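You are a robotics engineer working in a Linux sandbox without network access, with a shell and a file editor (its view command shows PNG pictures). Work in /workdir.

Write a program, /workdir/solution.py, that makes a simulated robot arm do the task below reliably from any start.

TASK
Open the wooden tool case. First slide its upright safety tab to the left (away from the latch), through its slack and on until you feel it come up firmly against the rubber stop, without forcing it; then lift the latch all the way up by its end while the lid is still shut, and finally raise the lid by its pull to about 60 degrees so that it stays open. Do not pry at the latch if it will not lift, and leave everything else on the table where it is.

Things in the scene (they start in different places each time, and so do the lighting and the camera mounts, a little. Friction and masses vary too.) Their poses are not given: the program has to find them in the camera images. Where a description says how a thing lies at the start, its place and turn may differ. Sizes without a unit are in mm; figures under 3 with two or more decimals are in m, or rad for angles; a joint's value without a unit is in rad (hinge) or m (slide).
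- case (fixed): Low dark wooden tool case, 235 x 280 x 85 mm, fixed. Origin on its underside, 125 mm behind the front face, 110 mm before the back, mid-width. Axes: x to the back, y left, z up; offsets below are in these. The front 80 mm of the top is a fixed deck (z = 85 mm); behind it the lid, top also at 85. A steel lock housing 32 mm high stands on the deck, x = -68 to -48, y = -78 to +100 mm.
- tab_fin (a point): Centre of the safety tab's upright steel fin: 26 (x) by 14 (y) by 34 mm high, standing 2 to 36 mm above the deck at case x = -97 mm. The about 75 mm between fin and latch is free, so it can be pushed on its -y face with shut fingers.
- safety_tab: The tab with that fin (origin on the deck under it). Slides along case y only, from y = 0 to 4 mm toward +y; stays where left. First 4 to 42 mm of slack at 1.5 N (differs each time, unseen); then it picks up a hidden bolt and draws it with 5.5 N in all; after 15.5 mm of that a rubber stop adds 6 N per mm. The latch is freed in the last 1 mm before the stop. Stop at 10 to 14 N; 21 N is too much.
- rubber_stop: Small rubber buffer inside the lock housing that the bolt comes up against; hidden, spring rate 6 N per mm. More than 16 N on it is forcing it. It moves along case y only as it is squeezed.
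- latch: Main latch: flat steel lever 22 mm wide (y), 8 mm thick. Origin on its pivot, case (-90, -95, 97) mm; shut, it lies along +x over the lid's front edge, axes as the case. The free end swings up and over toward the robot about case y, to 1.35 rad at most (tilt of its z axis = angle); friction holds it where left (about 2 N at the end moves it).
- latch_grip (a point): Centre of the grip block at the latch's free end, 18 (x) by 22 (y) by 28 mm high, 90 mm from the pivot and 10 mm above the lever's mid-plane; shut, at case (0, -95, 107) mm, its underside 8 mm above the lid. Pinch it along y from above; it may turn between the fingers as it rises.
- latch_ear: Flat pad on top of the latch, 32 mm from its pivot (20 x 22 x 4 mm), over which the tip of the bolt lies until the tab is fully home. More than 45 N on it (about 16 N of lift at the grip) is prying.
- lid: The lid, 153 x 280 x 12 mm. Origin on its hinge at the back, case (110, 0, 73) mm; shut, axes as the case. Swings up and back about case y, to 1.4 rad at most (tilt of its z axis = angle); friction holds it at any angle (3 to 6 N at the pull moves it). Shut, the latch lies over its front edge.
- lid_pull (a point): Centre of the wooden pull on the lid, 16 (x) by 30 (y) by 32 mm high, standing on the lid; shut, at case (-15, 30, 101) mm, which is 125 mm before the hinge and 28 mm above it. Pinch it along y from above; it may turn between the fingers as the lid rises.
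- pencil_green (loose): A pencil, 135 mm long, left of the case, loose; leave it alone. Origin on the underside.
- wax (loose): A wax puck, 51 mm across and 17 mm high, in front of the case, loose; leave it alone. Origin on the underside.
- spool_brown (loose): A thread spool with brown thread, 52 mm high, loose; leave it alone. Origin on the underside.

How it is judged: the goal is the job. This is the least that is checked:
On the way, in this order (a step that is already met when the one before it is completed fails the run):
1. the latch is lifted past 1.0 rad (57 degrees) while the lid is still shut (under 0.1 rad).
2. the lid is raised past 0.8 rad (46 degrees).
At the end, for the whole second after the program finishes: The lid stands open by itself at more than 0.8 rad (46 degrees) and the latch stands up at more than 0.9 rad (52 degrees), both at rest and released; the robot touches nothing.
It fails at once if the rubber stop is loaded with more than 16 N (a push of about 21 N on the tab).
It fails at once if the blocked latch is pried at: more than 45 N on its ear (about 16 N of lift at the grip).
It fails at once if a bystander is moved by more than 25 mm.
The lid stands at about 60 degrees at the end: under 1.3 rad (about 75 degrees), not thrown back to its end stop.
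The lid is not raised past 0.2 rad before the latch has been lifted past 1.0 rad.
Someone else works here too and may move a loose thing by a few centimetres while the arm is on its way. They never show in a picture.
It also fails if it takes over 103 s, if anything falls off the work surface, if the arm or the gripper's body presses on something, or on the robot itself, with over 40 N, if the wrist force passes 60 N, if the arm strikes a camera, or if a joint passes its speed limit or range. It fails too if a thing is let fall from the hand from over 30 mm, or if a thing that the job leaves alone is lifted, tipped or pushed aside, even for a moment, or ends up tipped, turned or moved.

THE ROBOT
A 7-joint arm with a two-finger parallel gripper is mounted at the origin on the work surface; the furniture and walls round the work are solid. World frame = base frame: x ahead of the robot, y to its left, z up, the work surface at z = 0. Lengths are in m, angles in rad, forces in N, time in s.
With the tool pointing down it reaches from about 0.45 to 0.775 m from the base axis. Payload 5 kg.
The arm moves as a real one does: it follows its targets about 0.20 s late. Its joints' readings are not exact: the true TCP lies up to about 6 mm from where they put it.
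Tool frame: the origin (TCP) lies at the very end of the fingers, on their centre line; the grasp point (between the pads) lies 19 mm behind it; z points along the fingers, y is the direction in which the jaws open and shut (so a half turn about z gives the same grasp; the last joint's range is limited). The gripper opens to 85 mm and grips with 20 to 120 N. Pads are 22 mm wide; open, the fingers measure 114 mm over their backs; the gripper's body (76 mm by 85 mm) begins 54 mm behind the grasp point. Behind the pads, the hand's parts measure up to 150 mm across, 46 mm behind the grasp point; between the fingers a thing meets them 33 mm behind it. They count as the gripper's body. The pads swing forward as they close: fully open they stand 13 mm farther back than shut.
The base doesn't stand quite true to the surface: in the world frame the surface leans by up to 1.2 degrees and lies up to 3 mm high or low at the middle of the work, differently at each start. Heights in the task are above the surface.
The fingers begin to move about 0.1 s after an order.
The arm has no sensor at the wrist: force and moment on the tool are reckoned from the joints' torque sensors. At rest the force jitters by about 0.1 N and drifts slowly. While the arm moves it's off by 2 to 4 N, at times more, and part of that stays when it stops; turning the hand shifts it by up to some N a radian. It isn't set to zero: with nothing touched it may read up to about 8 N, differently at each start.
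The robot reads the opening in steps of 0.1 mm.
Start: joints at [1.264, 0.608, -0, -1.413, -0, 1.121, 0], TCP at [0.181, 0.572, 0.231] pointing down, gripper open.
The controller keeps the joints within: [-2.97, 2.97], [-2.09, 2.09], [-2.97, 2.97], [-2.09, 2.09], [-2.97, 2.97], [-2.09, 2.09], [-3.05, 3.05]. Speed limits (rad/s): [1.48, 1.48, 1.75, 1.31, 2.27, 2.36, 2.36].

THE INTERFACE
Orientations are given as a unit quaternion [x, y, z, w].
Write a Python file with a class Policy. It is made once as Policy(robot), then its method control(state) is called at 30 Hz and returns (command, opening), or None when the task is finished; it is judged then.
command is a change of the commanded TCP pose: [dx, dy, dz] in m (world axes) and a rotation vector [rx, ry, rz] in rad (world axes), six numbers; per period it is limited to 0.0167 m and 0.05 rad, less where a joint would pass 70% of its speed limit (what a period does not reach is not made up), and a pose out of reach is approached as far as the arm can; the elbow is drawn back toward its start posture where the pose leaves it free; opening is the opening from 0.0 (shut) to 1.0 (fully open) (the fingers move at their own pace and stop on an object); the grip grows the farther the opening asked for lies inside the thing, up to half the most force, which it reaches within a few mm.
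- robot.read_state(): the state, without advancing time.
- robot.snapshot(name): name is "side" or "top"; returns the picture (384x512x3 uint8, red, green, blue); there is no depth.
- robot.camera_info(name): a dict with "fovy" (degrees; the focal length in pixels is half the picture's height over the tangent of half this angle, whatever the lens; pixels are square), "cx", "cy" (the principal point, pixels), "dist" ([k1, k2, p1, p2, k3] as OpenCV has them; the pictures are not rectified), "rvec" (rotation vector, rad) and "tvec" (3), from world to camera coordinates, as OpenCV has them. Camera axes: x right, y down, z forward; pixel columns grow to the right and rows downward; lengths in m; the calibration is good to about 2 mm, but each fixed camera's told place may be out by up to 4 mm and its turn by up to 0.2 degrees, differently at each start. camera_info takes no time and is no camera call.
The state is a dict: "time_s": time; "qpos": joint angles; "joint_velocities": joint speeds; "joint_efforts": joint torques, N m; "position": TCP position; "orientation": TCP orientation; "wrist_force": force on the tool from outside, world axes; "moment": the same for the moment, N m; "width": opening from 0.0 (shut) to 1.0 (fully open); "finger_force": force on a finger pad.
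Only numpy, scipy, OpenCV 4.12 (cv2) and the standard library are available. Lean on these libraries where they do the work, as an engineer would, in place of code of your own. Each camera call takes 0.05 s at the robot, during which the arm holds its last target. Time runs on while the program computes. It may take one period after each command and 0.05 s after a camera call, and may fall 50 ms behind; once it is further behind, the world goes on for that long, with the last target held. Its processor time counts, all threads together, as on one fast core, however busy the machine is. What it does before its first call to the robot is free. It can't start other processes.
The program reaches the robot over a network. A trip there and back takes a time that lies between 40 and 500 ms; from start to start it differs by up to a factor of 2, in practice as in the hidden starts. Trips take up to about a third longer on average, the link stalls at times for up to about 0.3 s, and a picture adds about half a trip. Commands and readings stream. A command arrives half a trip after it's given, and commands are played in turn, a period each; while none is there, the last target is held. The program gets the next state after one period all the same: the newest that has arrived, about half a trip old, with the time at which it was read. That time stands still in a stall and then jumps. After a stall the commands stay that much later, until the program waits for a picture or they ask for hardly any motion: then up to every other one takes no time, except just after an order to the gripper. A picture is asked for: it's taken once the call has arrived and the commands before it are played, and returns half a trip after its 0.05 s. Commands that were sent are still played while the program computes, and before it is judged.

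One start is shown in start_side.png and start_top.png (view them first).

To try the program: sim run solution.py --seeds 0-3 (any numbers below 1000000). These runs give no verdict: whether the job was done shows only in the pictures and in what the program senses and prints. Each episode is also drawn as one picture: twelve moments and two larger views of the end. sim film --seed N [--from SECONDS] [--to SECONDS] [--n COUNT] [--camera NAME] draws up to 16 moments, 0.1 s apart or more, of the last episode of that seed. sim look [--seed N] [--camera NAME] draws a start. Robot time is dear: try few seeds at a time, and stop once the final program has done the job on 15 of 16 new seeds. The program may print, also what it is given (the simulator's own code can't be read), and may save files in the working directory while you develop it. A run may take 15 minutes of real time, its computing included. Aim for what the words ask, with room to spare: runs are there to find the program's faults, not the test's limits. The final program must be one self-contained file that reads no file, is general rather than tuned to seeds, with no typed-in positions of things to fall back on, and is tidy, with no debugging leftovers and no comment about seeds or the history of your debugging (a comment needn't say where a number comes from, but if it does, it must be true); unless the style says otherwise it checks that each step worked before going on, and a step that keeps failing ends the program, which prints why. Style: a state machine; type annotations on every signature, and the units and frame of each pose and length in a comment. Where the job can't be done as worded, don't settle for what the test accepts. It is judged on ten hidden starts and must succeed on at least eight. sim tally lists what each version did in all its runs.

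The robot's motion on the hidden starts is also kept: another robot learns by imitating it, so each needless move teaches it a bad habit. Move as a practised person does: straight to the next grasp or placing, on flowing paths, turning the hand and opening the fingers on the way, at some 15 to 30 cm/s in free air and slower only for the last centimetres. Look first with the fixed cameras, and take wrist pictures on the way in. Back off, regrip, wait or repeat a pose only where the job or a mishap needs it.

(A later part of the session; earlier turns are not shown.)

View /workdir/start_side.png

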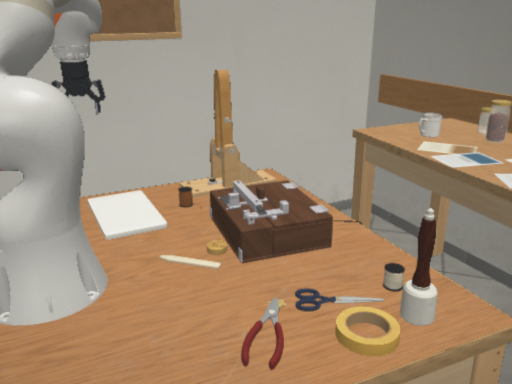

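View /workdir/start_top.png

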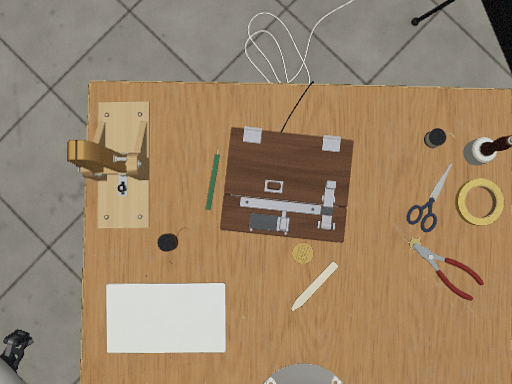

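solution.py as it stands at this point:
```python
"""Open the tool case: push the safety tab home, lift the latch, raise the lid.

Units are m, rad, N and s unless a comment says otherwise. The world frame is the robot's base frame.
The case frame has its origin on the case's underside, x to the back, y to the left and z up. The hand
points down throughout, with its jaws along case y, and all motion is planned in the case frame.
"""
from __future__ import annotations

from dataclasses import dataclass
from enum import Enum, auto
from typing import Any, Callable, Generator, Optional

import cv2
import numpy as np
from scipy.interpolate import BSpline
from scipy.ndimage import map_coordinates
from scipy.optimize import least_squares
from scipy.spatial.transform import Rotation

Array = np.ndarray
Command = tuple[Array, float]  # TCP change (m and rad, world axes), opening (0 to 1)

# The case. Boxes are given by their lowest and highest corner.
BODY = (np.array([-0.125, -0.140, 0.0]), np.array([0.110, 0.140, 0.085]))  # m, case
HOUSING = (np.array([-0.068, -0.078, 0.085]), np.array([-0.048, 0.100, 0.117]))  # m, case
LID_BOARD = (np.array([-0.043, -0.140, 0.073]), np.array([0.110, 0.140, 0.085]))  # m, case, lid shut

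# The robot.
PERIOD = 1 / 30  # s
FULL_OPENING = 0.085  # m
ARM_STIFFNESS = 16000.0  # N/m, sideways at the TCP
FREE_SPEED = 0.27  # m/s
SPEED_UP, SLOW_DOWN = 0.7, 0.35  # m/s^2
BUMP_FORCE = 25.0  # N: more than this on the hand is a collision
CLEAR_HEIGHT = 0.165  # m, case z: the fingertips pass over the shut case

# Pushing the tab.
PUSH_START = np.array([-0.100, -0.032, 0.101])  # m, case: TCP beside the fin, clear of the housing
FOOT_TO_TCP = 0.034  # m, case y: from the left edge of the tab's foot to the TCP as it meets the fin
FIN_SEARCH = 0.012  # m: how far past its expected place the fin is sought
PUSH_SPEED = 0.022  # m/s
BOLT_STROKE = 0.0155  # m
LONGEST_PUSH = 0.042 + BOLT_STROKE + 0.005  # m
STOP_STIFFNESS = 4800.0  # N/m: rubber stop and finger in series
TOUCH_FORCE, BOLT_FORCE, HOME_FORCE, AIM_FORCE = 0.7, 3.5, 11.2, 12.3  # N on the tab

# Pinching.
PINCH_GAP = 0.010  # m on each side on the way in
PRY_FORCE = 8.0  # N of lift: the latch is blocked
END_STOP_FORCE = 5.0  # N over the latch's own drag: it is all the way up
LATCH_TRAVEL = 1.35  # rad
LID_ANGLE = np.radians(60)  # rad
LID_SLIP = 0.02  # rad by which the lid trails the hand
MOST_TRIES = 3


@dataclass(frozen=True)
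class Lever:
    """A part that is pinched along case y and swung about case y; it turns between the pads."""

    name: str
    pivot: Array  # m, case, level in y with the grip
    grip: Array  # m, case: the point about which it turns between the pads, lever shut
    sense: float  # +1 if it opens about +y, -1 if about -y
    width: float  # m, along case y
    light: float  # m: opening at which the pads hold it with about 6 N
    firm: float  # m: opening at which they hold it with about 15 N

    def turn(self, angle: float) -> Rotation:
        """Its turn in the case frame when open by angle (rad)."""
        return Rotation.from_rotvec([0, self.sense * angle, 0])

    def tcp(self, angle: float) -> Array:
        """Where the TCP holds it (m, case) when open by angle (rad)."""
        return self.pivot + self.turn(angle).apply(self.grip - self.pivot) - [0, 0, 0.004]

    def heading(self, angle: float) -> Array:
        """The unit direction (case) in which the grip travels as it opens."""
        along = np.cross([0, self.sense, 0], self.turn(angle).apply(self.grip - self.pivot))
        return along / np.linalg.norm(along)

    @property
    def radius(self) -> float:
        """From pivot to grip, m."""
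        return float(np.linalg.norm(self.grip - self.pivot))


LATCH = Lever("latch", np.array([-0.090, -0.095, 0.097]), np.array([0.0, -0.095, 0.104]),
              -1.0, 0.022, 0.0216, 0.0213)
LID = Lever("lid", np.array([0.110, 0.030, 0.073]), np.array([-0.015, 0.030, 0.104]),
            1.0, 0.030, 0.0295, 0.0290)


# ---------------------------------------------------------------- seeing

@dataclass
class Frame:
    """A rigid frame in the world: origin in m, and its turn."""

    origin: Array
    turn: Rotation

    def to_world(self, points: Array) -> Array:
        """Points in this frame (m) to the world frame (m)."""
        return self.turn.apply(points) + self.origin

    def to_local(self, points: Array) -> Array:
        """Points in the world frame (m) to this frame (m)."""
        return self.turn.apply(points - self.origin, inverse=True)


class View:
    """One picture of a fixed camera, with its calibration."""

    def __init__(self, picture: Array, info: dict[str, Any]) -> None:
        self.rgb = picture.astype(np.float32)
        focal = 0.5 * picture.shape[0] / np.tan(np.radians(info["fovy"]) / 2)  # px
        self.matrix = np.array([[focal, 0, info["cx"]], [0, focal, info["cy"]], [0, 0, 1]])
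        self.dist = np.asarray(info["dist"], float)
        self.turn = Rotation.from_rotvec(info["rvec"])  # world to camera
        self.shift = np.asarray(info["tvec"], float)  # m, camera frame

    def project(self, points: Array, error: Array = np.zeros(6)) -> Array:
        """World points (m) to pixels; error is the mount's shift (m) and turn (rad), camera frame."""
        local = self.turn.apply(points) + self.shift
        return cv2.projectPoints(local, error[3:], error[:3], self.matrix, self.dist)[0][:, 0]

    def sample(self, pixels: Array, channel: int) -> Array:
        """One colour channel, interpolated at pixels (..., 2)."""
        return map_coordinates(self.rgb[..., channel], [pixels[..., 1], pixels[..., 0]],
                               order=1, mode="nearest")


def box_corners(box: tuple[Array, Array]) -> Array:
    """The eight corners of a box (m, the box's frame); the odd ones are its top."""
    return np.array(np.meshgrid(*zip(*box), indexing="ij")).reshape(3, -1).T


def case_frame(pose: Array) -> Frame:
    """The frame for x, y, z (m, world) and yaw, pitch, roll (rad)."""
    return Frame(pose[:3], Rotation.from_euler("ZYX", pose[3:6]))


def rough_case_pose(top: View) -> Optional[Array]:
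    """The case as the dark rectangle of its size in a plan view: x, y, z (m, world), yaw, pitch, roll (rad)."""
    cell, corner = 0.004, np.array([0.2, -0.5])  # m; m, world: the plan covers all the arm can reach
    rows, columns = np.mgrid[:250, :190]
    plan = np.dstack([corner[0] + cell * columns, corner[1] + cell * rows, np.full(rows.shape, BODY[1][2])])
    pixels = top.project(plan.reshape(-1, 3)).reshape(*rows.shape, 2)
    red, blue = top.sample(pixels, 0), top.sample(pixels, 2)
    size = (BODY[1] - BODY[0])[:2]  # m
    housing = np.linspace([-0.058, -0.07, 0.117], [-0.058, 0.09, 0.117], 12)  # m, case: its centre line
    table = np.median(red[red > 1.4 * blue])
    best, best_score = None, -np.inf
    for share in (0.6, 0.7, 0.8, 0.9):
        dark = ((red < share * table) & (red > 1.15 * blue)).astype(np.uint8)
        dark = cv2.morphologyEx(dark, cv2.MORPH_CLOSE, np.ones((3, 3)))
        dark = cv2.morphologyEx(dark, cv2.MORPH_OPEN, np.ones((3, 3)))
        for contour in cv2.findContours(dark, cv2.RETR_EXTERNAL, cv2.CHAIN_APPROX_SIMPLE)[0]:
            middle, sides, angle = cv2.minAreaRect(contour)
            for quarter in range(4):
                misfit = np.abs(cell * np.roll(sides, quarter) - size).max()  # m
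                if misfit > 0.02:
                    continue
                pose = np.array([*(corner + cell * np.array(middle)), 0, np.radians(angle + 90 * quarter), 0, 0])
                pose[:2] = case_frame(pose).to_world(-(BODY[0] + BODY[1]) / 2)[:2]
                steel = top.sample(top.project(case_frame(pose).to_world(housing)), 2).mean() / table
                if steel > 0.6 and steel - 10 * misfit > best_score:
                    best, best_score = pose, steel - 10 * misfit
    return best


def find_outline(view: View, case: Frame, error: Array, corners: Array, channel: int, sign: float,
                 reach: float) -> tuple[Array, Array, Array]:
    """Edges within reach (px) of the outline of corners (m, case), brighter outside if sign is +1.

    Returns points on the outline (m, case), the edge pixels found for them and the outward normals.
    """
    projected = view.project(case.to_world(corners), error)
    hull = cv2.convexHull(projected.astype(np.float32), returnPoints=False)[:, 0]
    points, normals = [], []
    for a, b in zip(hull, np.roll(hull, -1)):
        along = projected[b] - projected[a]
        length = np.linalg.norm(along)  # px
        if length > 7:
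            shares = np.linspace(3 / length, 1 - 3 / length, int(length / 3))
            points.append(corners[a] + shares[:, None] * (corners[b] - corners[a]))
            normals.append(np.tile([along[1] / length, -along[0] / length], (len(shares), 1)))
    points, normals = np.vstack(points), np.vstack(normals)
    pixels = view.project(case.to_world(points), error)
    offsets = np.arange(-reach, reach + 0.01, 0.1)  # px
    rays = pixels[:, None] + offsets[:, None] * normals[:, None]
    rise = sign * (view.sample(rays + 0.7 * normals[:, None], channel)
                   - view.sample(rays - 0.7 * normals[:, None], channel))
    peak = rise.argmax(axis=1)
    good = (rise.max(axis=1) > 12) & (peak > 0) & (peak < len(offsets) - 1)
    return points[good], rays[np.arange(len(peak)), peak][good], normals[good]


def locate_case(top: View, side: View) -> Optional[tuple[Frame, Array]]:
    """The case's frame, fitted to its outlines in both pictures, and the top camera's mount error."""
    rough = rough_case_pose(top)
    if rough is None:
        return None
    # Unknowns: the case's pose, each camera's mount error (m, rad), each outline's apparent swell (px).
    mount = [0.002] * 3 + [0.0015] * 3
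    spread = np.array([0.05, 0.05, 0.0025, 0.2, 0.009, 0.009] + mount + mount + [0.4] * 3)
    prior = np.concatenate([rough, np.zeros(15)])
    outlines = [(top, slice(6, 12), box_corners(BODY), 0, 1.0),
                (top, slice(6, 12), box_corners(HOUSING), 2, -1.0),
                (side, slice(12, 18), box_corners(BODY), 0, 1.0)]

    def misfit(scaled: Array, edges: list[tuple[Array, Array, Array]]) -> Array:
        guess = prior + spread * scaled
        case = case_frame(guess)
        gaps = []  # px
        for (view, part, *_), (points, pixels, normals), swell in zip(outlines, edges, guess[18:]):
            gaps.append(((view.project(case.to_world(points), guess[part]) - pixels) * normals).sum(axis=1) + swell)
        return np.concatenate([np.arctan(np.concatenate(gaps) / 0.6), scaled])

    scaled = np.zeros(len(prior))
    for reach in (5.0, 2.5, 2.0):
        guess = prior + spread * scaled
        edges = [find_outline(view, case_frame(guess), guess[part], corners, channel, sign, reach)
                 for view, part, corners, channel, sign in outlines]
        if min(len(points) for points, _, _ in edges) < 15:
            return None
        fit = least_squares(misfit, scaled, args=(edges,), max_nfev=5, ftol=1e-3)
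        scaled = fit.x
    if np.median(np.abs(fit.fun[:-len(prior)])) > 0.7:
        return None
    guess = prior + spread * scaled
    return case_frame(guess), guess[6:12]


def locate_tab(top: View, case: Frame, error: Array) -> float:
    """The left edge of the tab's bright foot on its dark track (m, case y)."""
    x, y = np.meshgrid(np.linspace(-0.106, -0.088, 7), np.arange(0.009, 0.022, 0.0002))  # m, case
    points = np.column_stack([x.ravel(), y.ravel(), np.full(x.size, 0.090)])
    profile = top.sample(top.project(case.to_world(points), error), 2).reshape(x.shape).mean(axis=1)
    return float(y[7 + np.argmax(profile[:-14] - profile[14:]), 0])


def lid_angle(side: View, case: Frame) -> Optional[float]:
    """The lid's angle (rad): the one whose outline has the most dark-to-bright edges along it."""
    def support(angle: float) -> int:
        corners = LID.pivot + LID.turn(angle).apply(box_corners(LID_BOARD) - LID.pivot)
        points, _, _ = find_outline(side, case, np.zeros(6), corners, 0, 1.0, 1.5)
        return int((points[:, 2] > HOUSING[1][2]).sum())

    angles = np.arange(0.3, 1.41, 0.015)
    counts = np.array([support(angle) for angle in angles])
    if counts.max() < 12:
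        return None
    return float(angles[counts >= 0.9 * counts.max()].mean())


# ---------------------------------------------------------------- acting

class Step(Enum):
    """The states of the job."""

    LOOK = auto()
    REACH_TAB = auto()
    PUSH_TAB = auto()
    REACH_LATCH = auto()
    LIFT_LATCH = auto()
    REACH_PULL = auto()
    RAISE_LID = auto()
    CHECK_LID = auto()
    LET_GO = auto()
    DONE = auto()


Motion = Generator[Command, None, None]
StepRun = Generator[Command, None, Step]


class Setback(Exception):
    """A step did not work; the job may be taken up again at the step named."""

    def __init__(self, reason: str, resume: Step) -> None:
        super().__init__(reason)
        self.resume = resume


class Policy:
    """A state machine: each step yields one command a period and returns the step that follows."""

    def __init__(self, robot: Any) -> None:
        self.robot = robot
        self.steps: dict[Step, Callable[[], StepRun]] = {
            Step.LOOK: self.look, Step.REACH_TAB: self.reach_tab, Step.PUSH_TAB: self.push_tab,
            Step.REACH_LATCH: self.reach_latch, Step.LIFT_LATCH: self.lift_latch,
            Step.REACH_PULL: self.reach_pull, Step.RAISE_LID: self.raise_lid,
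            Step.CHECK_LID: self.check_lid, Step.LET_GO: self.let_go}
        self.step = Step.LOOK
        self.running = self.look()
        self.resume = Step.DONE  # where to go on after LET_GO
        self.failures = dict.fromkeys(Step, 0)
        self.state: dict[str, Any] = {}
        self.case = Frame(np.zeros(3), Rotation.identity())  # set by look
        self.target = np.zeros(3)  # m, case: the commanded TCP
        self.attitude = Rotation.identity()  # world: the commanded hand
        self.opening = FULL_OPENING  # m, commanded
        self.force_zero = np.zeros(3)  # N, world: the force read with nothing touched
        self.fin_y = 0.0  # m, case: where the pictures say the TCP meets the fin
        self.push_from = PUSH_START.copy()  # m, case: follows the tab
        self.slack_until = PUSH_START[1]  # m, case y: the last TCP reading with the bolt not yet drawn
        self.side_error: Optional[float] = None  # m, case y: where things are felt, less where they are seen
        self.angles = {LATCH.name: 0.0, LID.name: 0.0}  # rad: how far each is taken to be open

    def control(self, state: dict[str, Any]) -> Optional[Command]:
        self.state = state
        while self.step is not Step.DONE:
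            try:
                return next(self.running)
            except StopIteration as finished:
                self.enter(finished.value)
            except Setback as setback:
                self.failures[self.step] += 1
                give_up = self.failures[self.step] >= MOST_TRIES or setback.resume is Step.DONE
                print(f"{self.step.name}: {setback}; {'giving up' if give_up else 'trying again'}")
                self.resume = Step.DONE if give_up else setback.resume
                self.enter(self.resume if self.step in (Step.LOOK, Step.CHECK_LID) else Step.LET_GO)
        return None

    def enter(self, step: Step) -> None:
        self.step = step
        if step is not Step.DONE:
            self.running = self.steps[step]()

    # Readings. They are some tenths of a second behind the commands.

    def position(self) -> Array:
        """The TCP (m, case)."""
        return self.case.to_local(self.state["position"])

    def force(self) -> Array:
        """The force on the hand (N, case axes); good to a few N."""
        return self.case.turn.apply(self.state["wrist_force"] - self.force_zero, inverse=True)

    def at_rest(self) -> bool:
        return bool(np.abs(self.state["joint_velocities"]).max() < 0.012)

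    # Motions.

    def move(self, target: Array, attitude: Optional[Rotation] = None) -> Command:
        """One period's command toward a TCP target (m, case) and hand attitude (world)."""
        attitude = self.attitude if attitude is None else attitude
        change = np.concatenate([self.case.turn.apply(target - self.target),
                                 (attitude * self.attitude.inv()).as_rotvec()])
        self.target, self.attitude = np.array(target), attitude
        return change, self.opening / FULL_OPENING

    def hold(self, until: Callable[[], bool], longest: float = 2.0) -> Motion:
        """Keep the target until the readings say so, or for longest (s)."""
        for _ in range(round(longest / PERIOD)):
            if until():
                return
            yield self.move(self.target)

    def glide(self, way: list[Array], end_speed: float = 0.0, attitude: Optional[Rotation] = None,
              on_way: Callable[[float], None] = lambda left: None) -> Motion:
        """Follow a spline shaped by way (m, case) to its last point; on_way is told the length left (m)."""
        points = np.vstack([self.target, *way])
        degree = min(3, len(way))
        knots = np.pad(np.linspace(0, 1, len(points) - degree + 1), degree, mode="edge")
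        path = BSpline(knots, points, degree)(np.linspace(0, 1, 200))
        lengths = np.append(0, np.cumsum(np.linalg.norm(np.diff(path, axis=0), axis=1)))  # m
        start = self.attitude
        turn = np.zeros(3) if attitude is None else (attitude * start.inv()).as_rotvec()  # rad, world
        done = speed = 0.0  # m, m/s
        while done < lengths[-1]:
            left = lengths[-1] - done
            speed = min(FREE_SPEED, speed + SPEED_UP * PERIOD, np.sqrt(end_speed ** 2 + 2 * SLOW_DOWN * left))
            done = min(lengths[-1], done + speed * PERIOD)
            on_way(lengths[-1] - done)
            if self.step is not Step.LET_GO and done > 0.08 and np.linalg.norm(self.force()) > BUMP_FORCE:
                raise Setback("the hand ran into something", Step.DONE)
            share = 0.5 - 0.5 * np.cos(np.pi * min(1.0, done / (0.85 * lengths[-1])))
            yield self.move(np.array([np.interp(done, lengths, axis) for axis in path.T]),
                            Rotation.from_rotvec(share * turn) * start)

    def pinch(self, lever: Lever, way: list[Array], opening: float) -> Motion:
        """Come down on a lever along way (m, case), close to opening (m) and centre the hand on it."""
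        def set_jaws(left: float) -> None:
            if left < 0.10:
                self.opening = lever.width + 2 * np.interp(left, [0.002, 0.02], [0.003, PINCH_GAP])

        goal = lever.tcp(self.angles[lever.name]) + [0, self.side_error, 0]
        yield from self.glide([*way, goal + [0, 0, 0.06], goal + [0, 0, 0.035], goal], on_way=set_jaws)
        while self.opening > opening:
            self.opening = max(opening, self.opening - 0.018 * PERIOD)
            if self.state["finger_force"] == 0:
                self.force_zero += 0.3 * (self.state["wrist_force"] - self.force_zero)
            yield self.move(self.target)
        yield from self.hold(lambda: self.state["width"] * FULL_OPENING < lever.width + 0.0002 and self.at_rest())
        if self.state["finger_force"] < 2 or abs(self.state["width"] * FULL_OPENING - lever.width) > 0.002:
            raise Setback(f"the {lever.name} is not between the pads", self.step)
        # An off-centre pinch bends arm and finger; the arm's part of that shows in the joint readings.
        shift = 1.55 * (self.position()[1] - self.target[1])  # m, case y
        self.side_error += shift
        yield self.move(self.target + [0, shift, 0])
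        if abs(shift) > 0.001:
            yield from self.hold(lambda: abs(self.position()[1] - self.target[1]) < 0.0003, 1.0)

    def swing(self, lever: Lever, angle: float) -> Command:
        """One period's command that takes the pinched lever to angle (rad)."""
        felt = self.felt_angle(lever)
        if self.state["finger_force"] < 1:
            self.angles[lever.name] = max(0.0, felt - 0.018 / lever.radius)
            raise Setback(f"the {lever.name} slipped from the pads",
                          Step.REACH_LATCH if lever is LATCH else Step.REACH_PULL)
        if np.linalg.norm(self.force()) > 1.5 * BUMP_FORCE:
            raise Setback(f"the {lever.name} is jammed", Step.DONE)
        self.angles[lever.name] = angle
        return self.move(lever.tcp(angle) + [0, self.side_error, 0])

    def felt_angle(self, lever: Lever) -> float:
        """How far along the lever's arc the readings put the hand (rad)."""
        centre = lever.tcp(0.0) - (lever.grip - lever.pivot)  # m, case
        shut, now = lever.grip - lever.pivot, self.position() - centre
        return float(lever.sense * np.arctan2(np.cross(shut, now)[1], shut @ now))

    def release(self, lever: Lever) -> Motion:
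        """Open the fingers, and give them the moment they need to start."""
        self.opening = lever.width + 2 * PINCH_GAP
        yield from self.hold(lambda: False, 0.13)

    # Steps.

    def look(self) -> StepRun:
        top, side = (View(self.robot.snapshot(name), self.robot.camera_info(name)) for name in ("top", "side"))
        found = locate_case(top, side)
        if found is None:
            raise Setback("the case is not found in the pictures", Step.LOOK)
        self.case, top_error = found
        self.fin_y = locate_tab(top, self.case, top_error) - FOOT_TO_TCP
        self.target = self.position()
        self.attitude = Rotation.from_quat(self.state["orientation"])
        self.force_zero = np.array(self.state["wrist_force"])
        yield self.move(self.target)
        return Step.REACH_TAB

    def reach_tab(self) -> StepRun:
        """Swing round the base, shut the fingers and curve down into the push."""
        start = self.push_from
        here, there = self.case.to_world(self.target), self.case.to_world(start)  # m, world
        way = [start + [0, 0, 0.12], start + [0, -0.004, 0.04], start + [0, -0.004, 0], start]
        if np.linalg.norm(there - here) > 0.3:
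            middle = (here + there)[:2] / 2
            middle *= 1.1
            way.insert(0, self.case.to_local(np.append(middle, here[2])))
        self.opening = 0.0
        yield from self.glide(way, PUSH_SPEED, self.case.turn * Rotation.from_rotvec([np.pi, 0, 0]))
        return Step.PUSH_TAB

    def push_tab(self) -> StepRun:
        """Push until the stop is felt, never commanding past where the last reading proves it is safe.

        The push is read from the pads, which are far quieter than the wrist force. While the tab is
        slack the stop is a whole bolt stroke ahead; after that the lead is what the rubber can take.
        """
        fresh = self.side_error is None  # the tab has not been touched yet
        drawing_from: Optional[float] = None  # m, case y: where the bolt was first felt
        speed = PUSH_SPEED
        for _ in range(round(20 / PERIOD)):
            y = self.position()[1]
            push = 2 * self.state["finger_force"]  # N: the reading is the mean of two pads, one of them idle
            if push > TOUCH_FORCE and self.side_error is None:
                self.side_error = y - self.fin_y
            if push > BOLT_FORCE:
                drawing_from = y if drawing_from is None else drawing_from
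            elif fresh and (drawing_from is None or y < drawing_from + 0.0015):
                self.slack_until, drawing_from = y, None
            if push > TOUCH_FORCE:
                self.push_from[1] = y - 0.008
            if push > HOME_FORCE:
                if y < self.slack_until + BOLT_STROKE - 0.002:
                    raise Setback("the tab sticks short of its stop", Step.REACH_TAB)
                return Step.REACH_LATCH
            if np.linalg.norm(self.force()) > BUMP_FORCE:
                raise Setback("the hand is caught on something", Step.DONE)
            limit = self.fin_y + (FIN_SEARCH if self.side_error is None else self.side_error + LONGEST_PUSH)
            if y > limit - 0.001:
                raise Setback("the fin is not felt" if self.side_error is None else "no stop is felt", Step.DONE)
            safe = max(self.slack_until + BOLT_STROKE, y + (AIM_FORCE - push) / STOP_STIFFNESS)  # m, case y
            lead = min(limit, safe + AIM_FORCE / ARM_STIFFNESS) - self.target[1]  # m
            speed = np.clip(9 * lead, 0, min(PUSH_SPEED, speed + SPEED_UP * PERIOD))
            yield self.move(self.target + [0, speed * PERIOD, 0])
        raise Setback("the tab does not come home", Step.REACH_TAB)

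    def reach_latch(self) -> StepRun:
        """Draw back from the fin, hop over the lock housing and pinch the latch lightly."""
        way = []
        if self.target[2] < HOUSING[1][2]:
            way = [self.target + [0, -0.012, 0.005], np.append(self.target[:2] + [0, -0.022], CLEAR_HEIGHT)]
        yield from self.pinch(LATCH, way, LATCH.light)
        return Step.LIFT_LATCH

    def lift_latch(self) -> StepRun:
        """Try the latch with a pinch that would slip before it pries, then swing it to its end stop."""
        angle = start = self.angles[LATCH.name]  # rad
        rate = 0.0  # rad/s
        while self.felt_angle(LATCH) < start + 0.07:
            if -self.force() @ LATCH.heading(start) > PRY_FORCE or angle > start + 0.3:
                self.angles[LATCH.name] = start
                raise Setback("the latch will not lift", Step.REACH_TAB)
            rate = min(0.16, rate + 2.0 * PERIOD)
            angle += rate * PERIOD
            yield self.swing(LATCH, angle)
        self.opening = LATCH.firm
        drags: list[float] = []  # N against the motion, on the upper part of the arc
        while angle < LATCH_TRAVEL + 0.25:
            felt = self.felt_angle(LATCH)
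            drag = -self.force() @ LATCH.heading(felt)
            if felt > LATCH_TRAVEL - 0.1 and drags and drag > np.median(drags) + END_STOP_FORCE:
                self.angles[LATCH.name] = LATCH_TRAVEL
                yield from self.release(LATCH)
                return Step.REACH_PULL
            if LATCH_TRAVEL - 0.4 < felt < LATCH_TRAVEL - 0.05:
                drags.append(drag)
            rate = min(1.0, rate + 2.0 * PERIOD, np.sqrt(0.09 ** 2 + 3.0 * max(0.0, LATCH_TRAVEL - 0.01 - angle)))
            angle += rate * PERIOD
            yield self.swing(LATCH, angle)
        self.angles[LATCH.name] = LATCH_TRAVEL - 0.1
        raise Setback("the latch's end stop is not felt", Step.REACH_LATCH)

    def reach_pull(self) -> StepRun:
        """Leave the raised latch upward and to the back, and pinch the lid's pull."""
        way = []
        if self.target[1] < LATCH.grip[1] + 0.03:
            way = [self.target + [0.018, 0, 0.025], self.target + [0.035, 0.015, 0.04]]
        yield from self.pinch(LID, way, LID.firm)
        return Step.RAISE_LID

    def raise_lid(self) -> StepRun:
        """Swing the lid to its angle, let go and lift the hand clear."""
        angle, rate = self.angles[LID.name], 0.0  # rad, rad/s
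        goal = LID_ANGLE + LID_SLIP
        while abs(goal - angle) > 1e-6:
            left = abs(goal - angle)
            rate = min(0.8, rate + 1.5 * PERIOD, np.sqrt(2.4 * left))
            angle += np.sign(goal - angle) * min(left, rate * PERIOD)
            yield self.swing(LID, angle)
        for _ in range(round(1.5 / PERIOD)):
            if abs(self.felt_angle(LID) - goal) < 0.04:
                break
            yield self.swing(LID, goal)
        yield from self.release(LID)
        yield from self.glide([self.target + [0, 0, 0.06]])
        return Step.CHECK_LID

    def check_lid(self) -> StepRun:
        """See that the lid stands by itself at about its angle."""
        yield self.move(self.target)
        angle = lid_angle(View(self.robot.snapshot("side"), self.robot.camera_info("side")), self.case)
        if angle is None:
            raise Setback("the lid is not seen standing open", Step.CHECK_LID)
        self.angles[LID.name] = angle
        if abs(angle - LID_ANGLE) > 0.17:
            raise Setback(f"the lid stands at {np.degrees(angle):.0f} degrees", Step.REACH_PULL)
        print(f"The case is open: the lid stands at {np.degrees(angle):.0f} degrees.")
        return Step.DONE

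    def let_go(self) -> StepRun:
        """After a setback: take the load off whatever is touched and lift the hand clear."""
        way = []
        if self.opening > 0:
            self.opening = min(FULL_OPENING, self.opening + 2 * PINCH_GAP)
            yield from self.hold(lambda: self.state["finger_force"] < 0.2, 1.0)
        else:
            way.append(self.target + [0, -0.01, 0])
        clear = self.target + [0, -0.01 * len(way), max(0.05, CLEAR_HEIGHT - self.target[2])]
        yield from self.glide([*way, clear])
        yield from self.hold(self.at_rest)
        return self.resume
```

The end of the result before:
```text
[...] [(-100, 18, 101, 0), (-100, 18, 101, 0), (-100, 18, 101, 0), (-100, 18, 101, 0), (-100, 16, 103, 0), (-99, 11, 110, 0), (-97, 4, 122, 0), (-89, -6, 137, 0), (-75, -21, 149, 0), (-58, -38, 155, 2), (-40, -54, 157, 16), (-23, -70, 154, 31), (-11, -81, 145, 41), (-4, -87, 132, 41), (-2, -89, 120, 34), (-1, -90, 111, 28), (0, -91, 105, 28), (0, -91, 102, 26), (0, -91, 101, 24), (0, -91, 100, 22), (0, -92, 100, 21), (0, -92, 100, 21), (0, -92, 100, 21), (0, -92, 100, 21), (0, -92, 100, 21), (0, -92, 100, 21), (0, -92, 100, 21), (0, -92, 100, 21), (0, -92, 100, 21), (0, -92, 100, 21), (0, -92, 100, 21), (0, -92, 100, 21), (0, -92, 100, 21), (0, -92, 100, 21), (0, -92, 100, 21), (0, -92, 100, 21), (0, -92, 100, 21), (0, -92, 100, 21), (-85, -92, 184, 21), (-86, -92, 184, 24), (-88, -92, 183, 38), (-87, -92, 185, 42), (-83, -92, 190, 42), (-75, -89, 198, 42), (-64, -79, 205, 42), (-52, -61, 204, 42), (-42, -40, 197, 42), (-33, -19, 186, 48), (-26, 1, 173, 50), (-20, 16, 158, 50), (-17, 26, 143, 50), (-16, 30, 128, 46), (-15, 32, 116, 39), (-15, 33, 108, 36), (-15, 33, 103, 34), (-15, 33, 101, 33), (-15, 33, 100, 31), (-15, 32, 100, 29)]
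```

```bash
cd /workdir; python3 - <<'E'
s=open('solution.py').read()
def rep(a,b):
    global s
    assert s.count(a)==1,a
    s=s.replace(a,b)
rep('''    def at_rest(self) -> bool:
        return bool(np.abs(self.state["joint_velocities"]).max() < 0.012)
''','''    def width(self) -> float:
        """The gap between the pads (m)."""
        return self.state["width"] * FULL_OPENING
''')
rep('''        yield from self.hold(lambda: self.state["width"] * FULL_OPENING < lever.width + 0.0002 and self.at_rest())
        if self.state["finger_force"] < 2 or abs(self.state["width"] * FULL_OPENING - lever.width) > 0.002:
''','''        yield from self.hold(2.0, lambda: self.width() < lever.width + 0.0003)
        yield from self.hold(2 * PERIOD)
        yield from self.hold(0.5, lambda: self.state["finger_force"] > 2)
        if self.state["finger_force"] < 2 or abs(self.width() - lever.width) > 0.002:
''')
rep('''    def hold(self, until: Callable[[], bool], longest: float = 2.0) -> Motion:
        """Keep the target until the readings say so, or for longest (s)."""''','''    def hold(self, longest: float, until: Callable[[], bool] = lambda: False) -> Motion:
        """Keep the target for longest (s), or until the readings say so."""''')
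rep("self.hold(lambda: abs(self.position()[1] - self.target[1]) < 0.0003, 1.0)","self.hold(1.0, lambda: abs(self.position()[1] - self.target[1]) < 0.0004)")
rep("abs(shift) > 0.001:","abs(shift) > 0.0015:")
rep("self.hold(lambda: False, 0.13)","self.hold(4 * PERIOD)")
rep('self.hold(lambda: self.state["finger_force"] < 0.2, 1.0)','self.hold(1.0, lambda: self.state["finger_force"] < 0.2)')
rep("self.hold(self.at_rest)","self.hold(1.5, lambda: np.linalg.norm(self.position() - clear) < 0.01)")
rep("- [0, 0, 0.004]","- [0, 0, FINGERTIP_DEPTH]")
rep("PRY_FORCE = 8.0","FINGERTIP_DEPTH = 0.009  # m of pad below the point about which the part turns\nPRY_FORCE = 7.5")
rep("[0.0, -0.095, 0.104]","[0.0, -0.095, 0.109]");rep("[-0.015, 0.030, 0.104]","[-0.015, 0.030, 0.109]")
rep("0.0216, 0.0213","0.0217, 0.0213")
rep("FOOT_TO_TCP = 0.034 ","FOOT_TO_TCP = 0.0336 ")
a=s.index("        self.opening = LATCH.firm\n");b=s.index("            angle += rate * PERIOD\n            yield self.swing(LATCH, angle)\n        self.angles")
s=s[:a]+'''        drags: deque[float] = deque(maxlen=15)  # N against the motion, over the last half second
        while angle < LATCH_TRAVEL + 0.3:
            felt = self.felt_angle(LATCH)
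            drags.append(-self.force() @ LATCH.heading(felt))
            if felt > LATCH_TRAVEL - 0.1 and drags[-1] > min(np.median(drags), LATCH_DRAG) + END_STOP_FORCE:
                self.angles[LATCH.name] = LATCH_TRAVEL
                yield from self.release(LATCH)
                return Step.REACH_PULL
            # The light pinch again near the top: it slips rather than slam the end stop.
            self.opening = LATCH.firm if angle < LATCH_TRAVEL - 0.1 else LATCH.light
            rate = min(1.0, rate + 2.0 * PERIOD, np.sqrt(0.12 ** 2 + 3.0 * max(0.0, LATCH_TRAVEL - angle)))
'''+s[b:]
rep("END_STOP_FORCE = 5.0","LATCH_DRAG = 5.0  # N: the most that the free latch resists in the light pinch\nEND_STOP_FORCE = 4.0")
rep("from dataclasses","from collections import deque\nfrom dataclasses")
open('solution.py','w').write(s)
E
cat solution.py wrap.txt > dev.py; rm logs/*; sim run dev.py --seeds 4-6;  python3 plot.py logs/r*.pkl
```

View /workdir/plot.png

```text
seed 4: ran (21.28 s, 0.08 s of it while the program computed)
  peaks (forces smoothed over 0.04 s; joint_speed as a share of its limit): {'wrist_N': 18.86, 'joint_speed': 0.39}
  printed:
    The case is open: the lid stands at 59 degrees.
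    1197302 yaw -14 side [0.6 1.2 0.4] push 11.8 arc 1.49
seed 5: ran (22.07 s, 0.15 s of it while the program computed)
  peaks (forces smoothed over 0.04 s; joint_speed as a share of its limit): {'wrist_N': 16.94, 'joint_speed': 0.46}
  printed:
    The case is open: the lid stands at 58 degrees.
    1180570 yaw -2 side [1.6 2.2 1.4] push 12.1 arc 1.48
seed 6: ran (21.27 s, 0.07 s of it while the program computed)
  peaks (forces smoothed over 0.04 s; joint_speed as a share of its limit): {'wrist_N': 14.16, 'joint_speed': 0.37}
  printed:
    The case is open: the lid stands at 61 degrees.
    903377 yaw -3 side [1.9 2.5 1.8] push 11.8 arc 1.50
seed 4 drawn, picture: /workdir/pics/film_28_4.png
seed 5 drawn, picture: /workdir/pics/film_28_5.png
seed 6 drawn, picture: /workdir/pics/film_28_6.png
3 run
```

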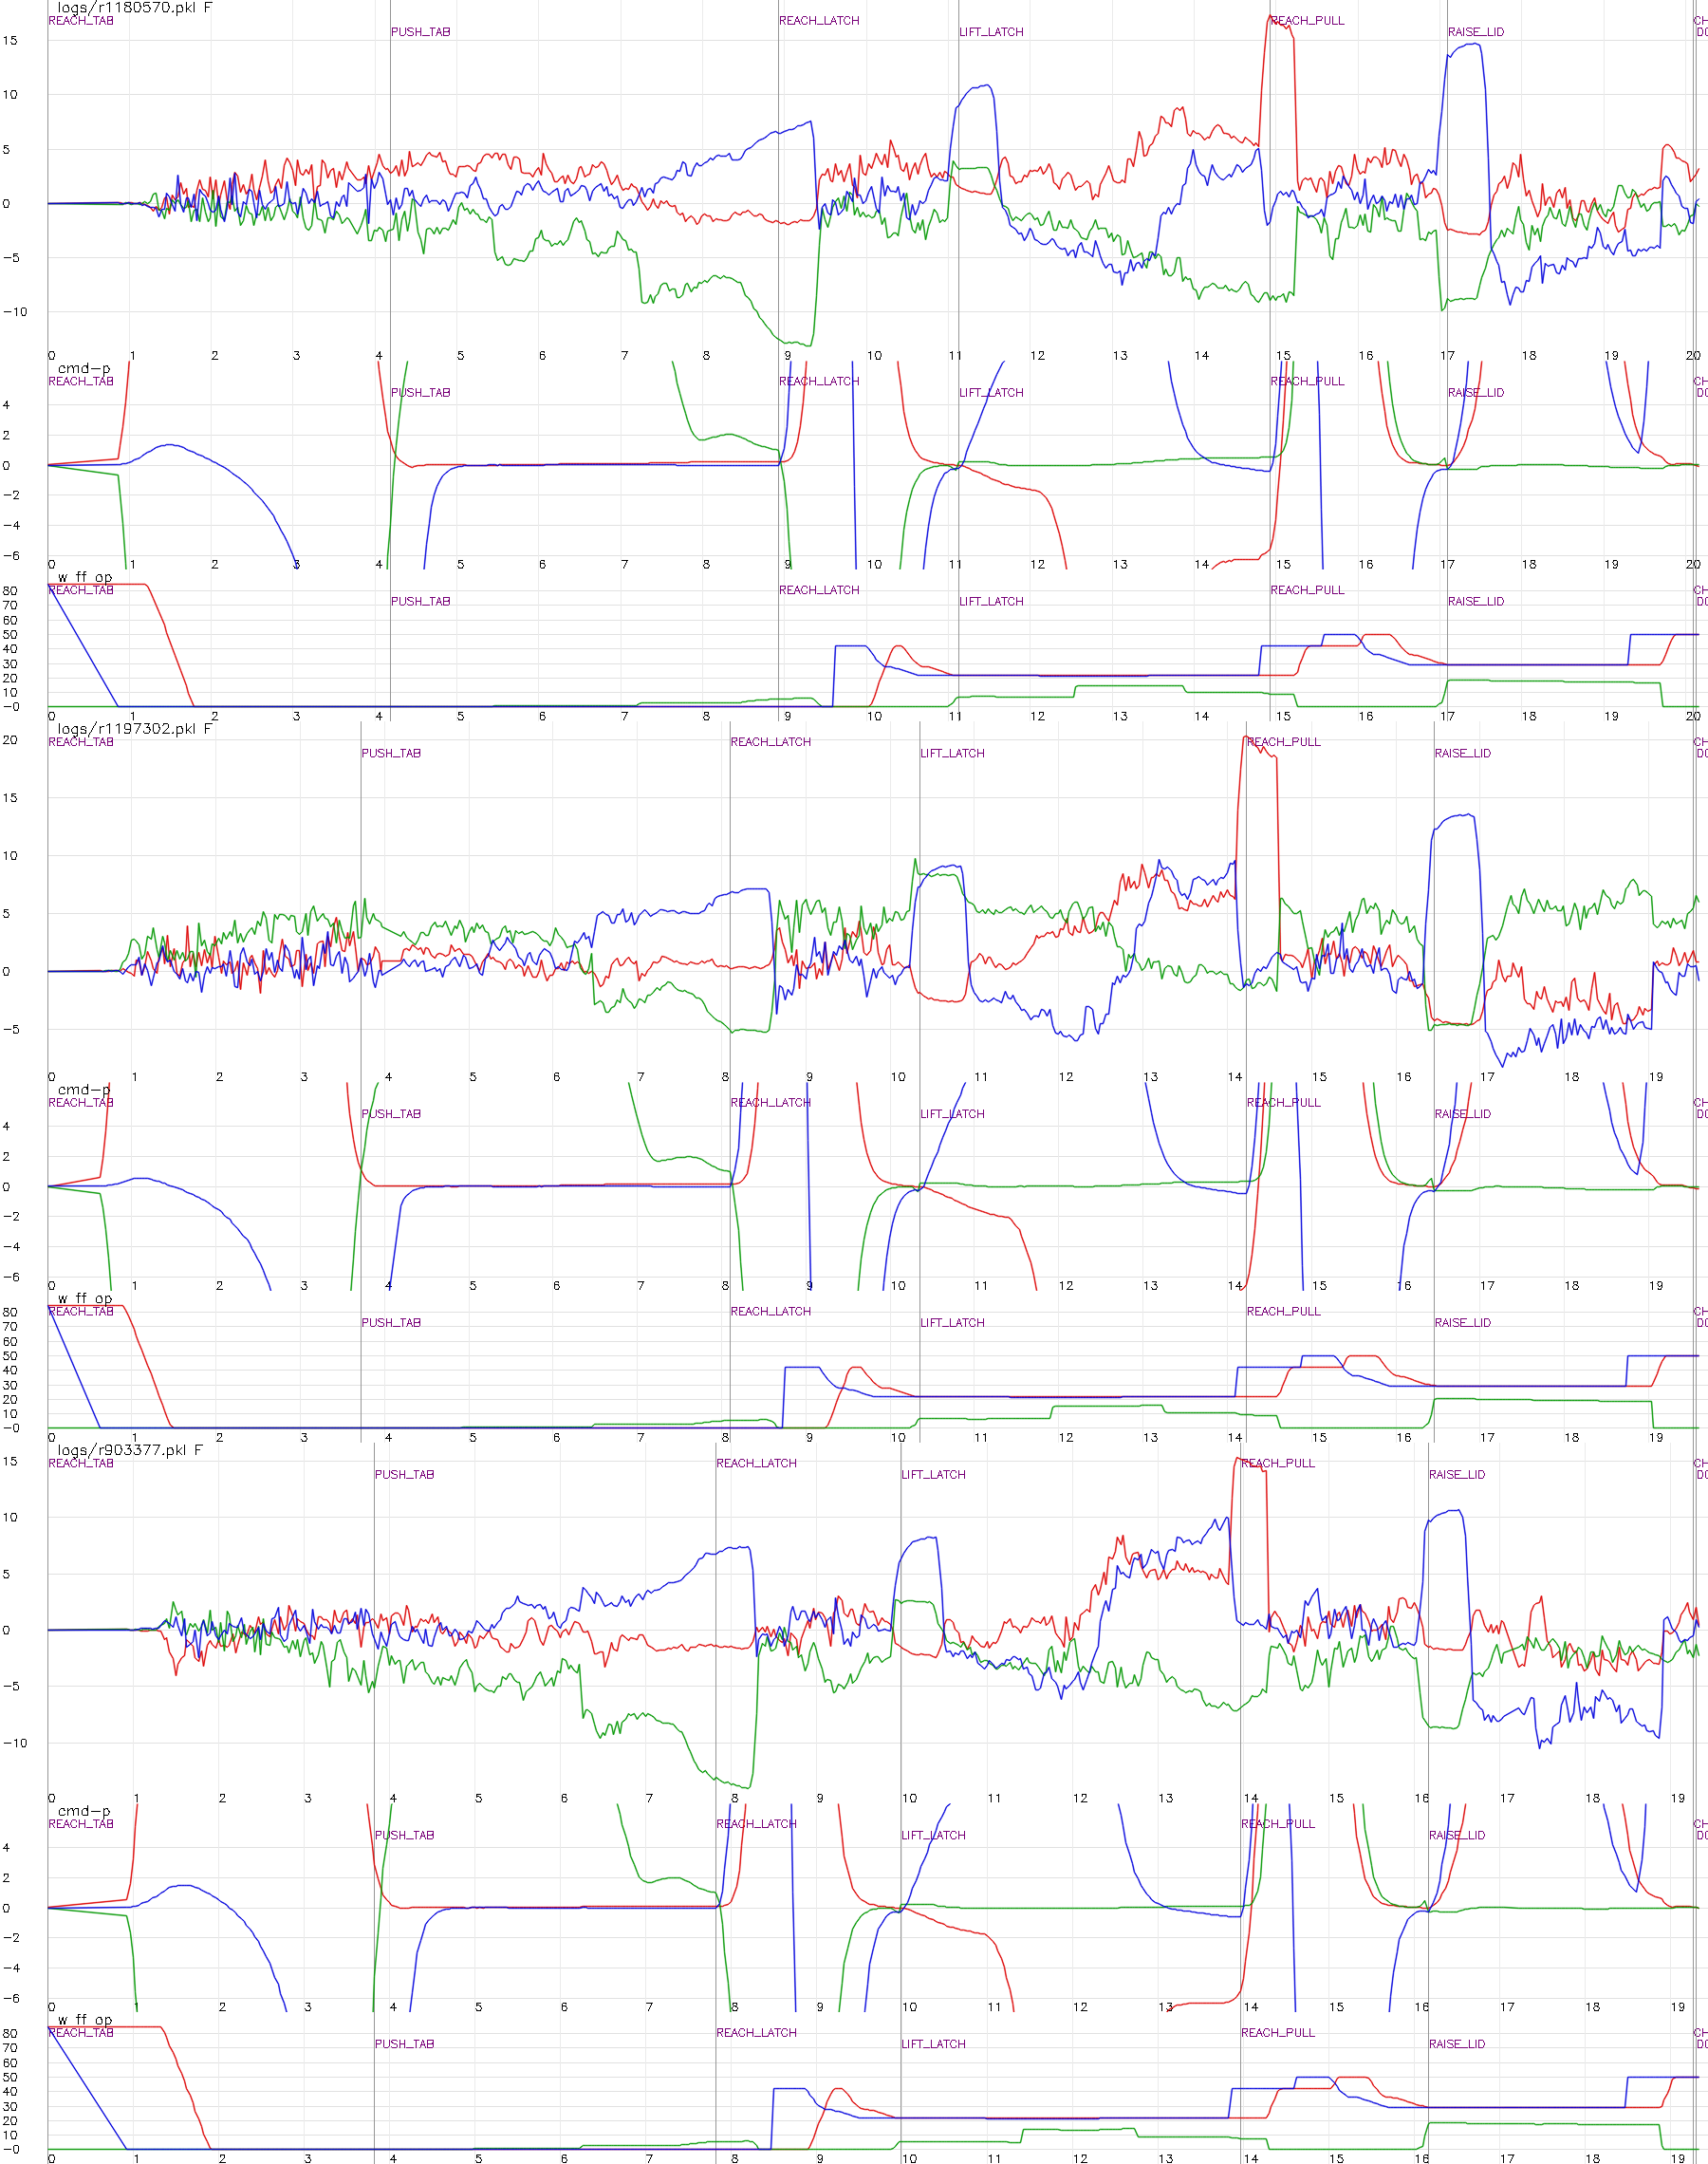

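```bash
cd /workdir; python3 - <<'E'
s=open('solution.py').read()
def rep(a,b):
    global s
    assert s.count(a)==1,a
    s=s.replace(a,b)
rep("FOOT_TO_TCP = 0.0336 ","FOOT_TO_TCP = 0.034 ")
rep("BUMP_FORCE = 25.0","BUMP_FORCE = 32.0")
rep("1.5 * BUMP_FORCE","BUMP_FORCE")
rep('''            if self.step is not Step.LET_GO and done > 0.08 and np.linalg.norm(self.force()) > BUMP_FORCE:
''','''            under_way = self.step is not Step.LET_GO and np.linalg.norm(self.position() - path[0]) > 0.02
            if under_way and np.linalg.norm(self.force()) > BUMP_FORCE:
''')
rep("max(0.0, LATCH_TRAVEL - angle)))","max(0.0, goal - angle)))")
rep("        while angle < LATCH_TRAVEL + 0.3:","        goal = LATCH_TRAVEL + LATCH_SLIP\n        while angle < goal + 0.25:")
rep("LATCH.firm if angle < LATCH_TRAVEL - 0.1","LATCH.firm if angle < goal - 0.12")
rep("LID_SLIP = 0.02  # rad by which the lid trails the hand","LATCH_SLIP, LID_SLIP = 0.03, 0.03  # rad by which they trail the hand, at the least")
open('solution.py','w').write(s)
E
cat solution.py wrap.txt > fault.py; cat >> fault.py <<'E'
_Q=Policy
class Policy(_Q):
    cut=False; slip=False
    def push_tab(s):
        g=super().push_tab()
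        while True:
            try: c=next(g)
            except StopIteration as e: return e.value
            yield c
            if not s.cut and s.side_error is not None:
                s.cut=True; return Step.REACH_LATCH
    def swing(s,lever,a):
        if lever is LID and a>.45 and not s.slip: s.slip=True; s.opening=.0302
        return super().swing(lever,a)
E
rm logs/*; sim run fault.py --seeds 7;  python3 plot.py logs/r*.pkl
```

View /workdir/plot.png

```text
seed 7: ran (33.33 s, 0.15 s of it while the program computed)
  peaks (forces smoothed over 0.04 s; joint_speed as a share of its limit): {'wrist_N': 18.64, 'joint_speed': 0.41}
  printed:
    LIFT_LATCH: the latch will not lift; trying again
    RAISE_LID: the lid slipped from the pads; trying again
    The case is open: the lid stands at 64 degrees.
    925158 yaw -29 side [2.  2.2 2.1 1.3 1.2] push 12.2 arc 1.45
seed 7 drawn, picture: /workdir/pics/film_29_7.png
1 run
```

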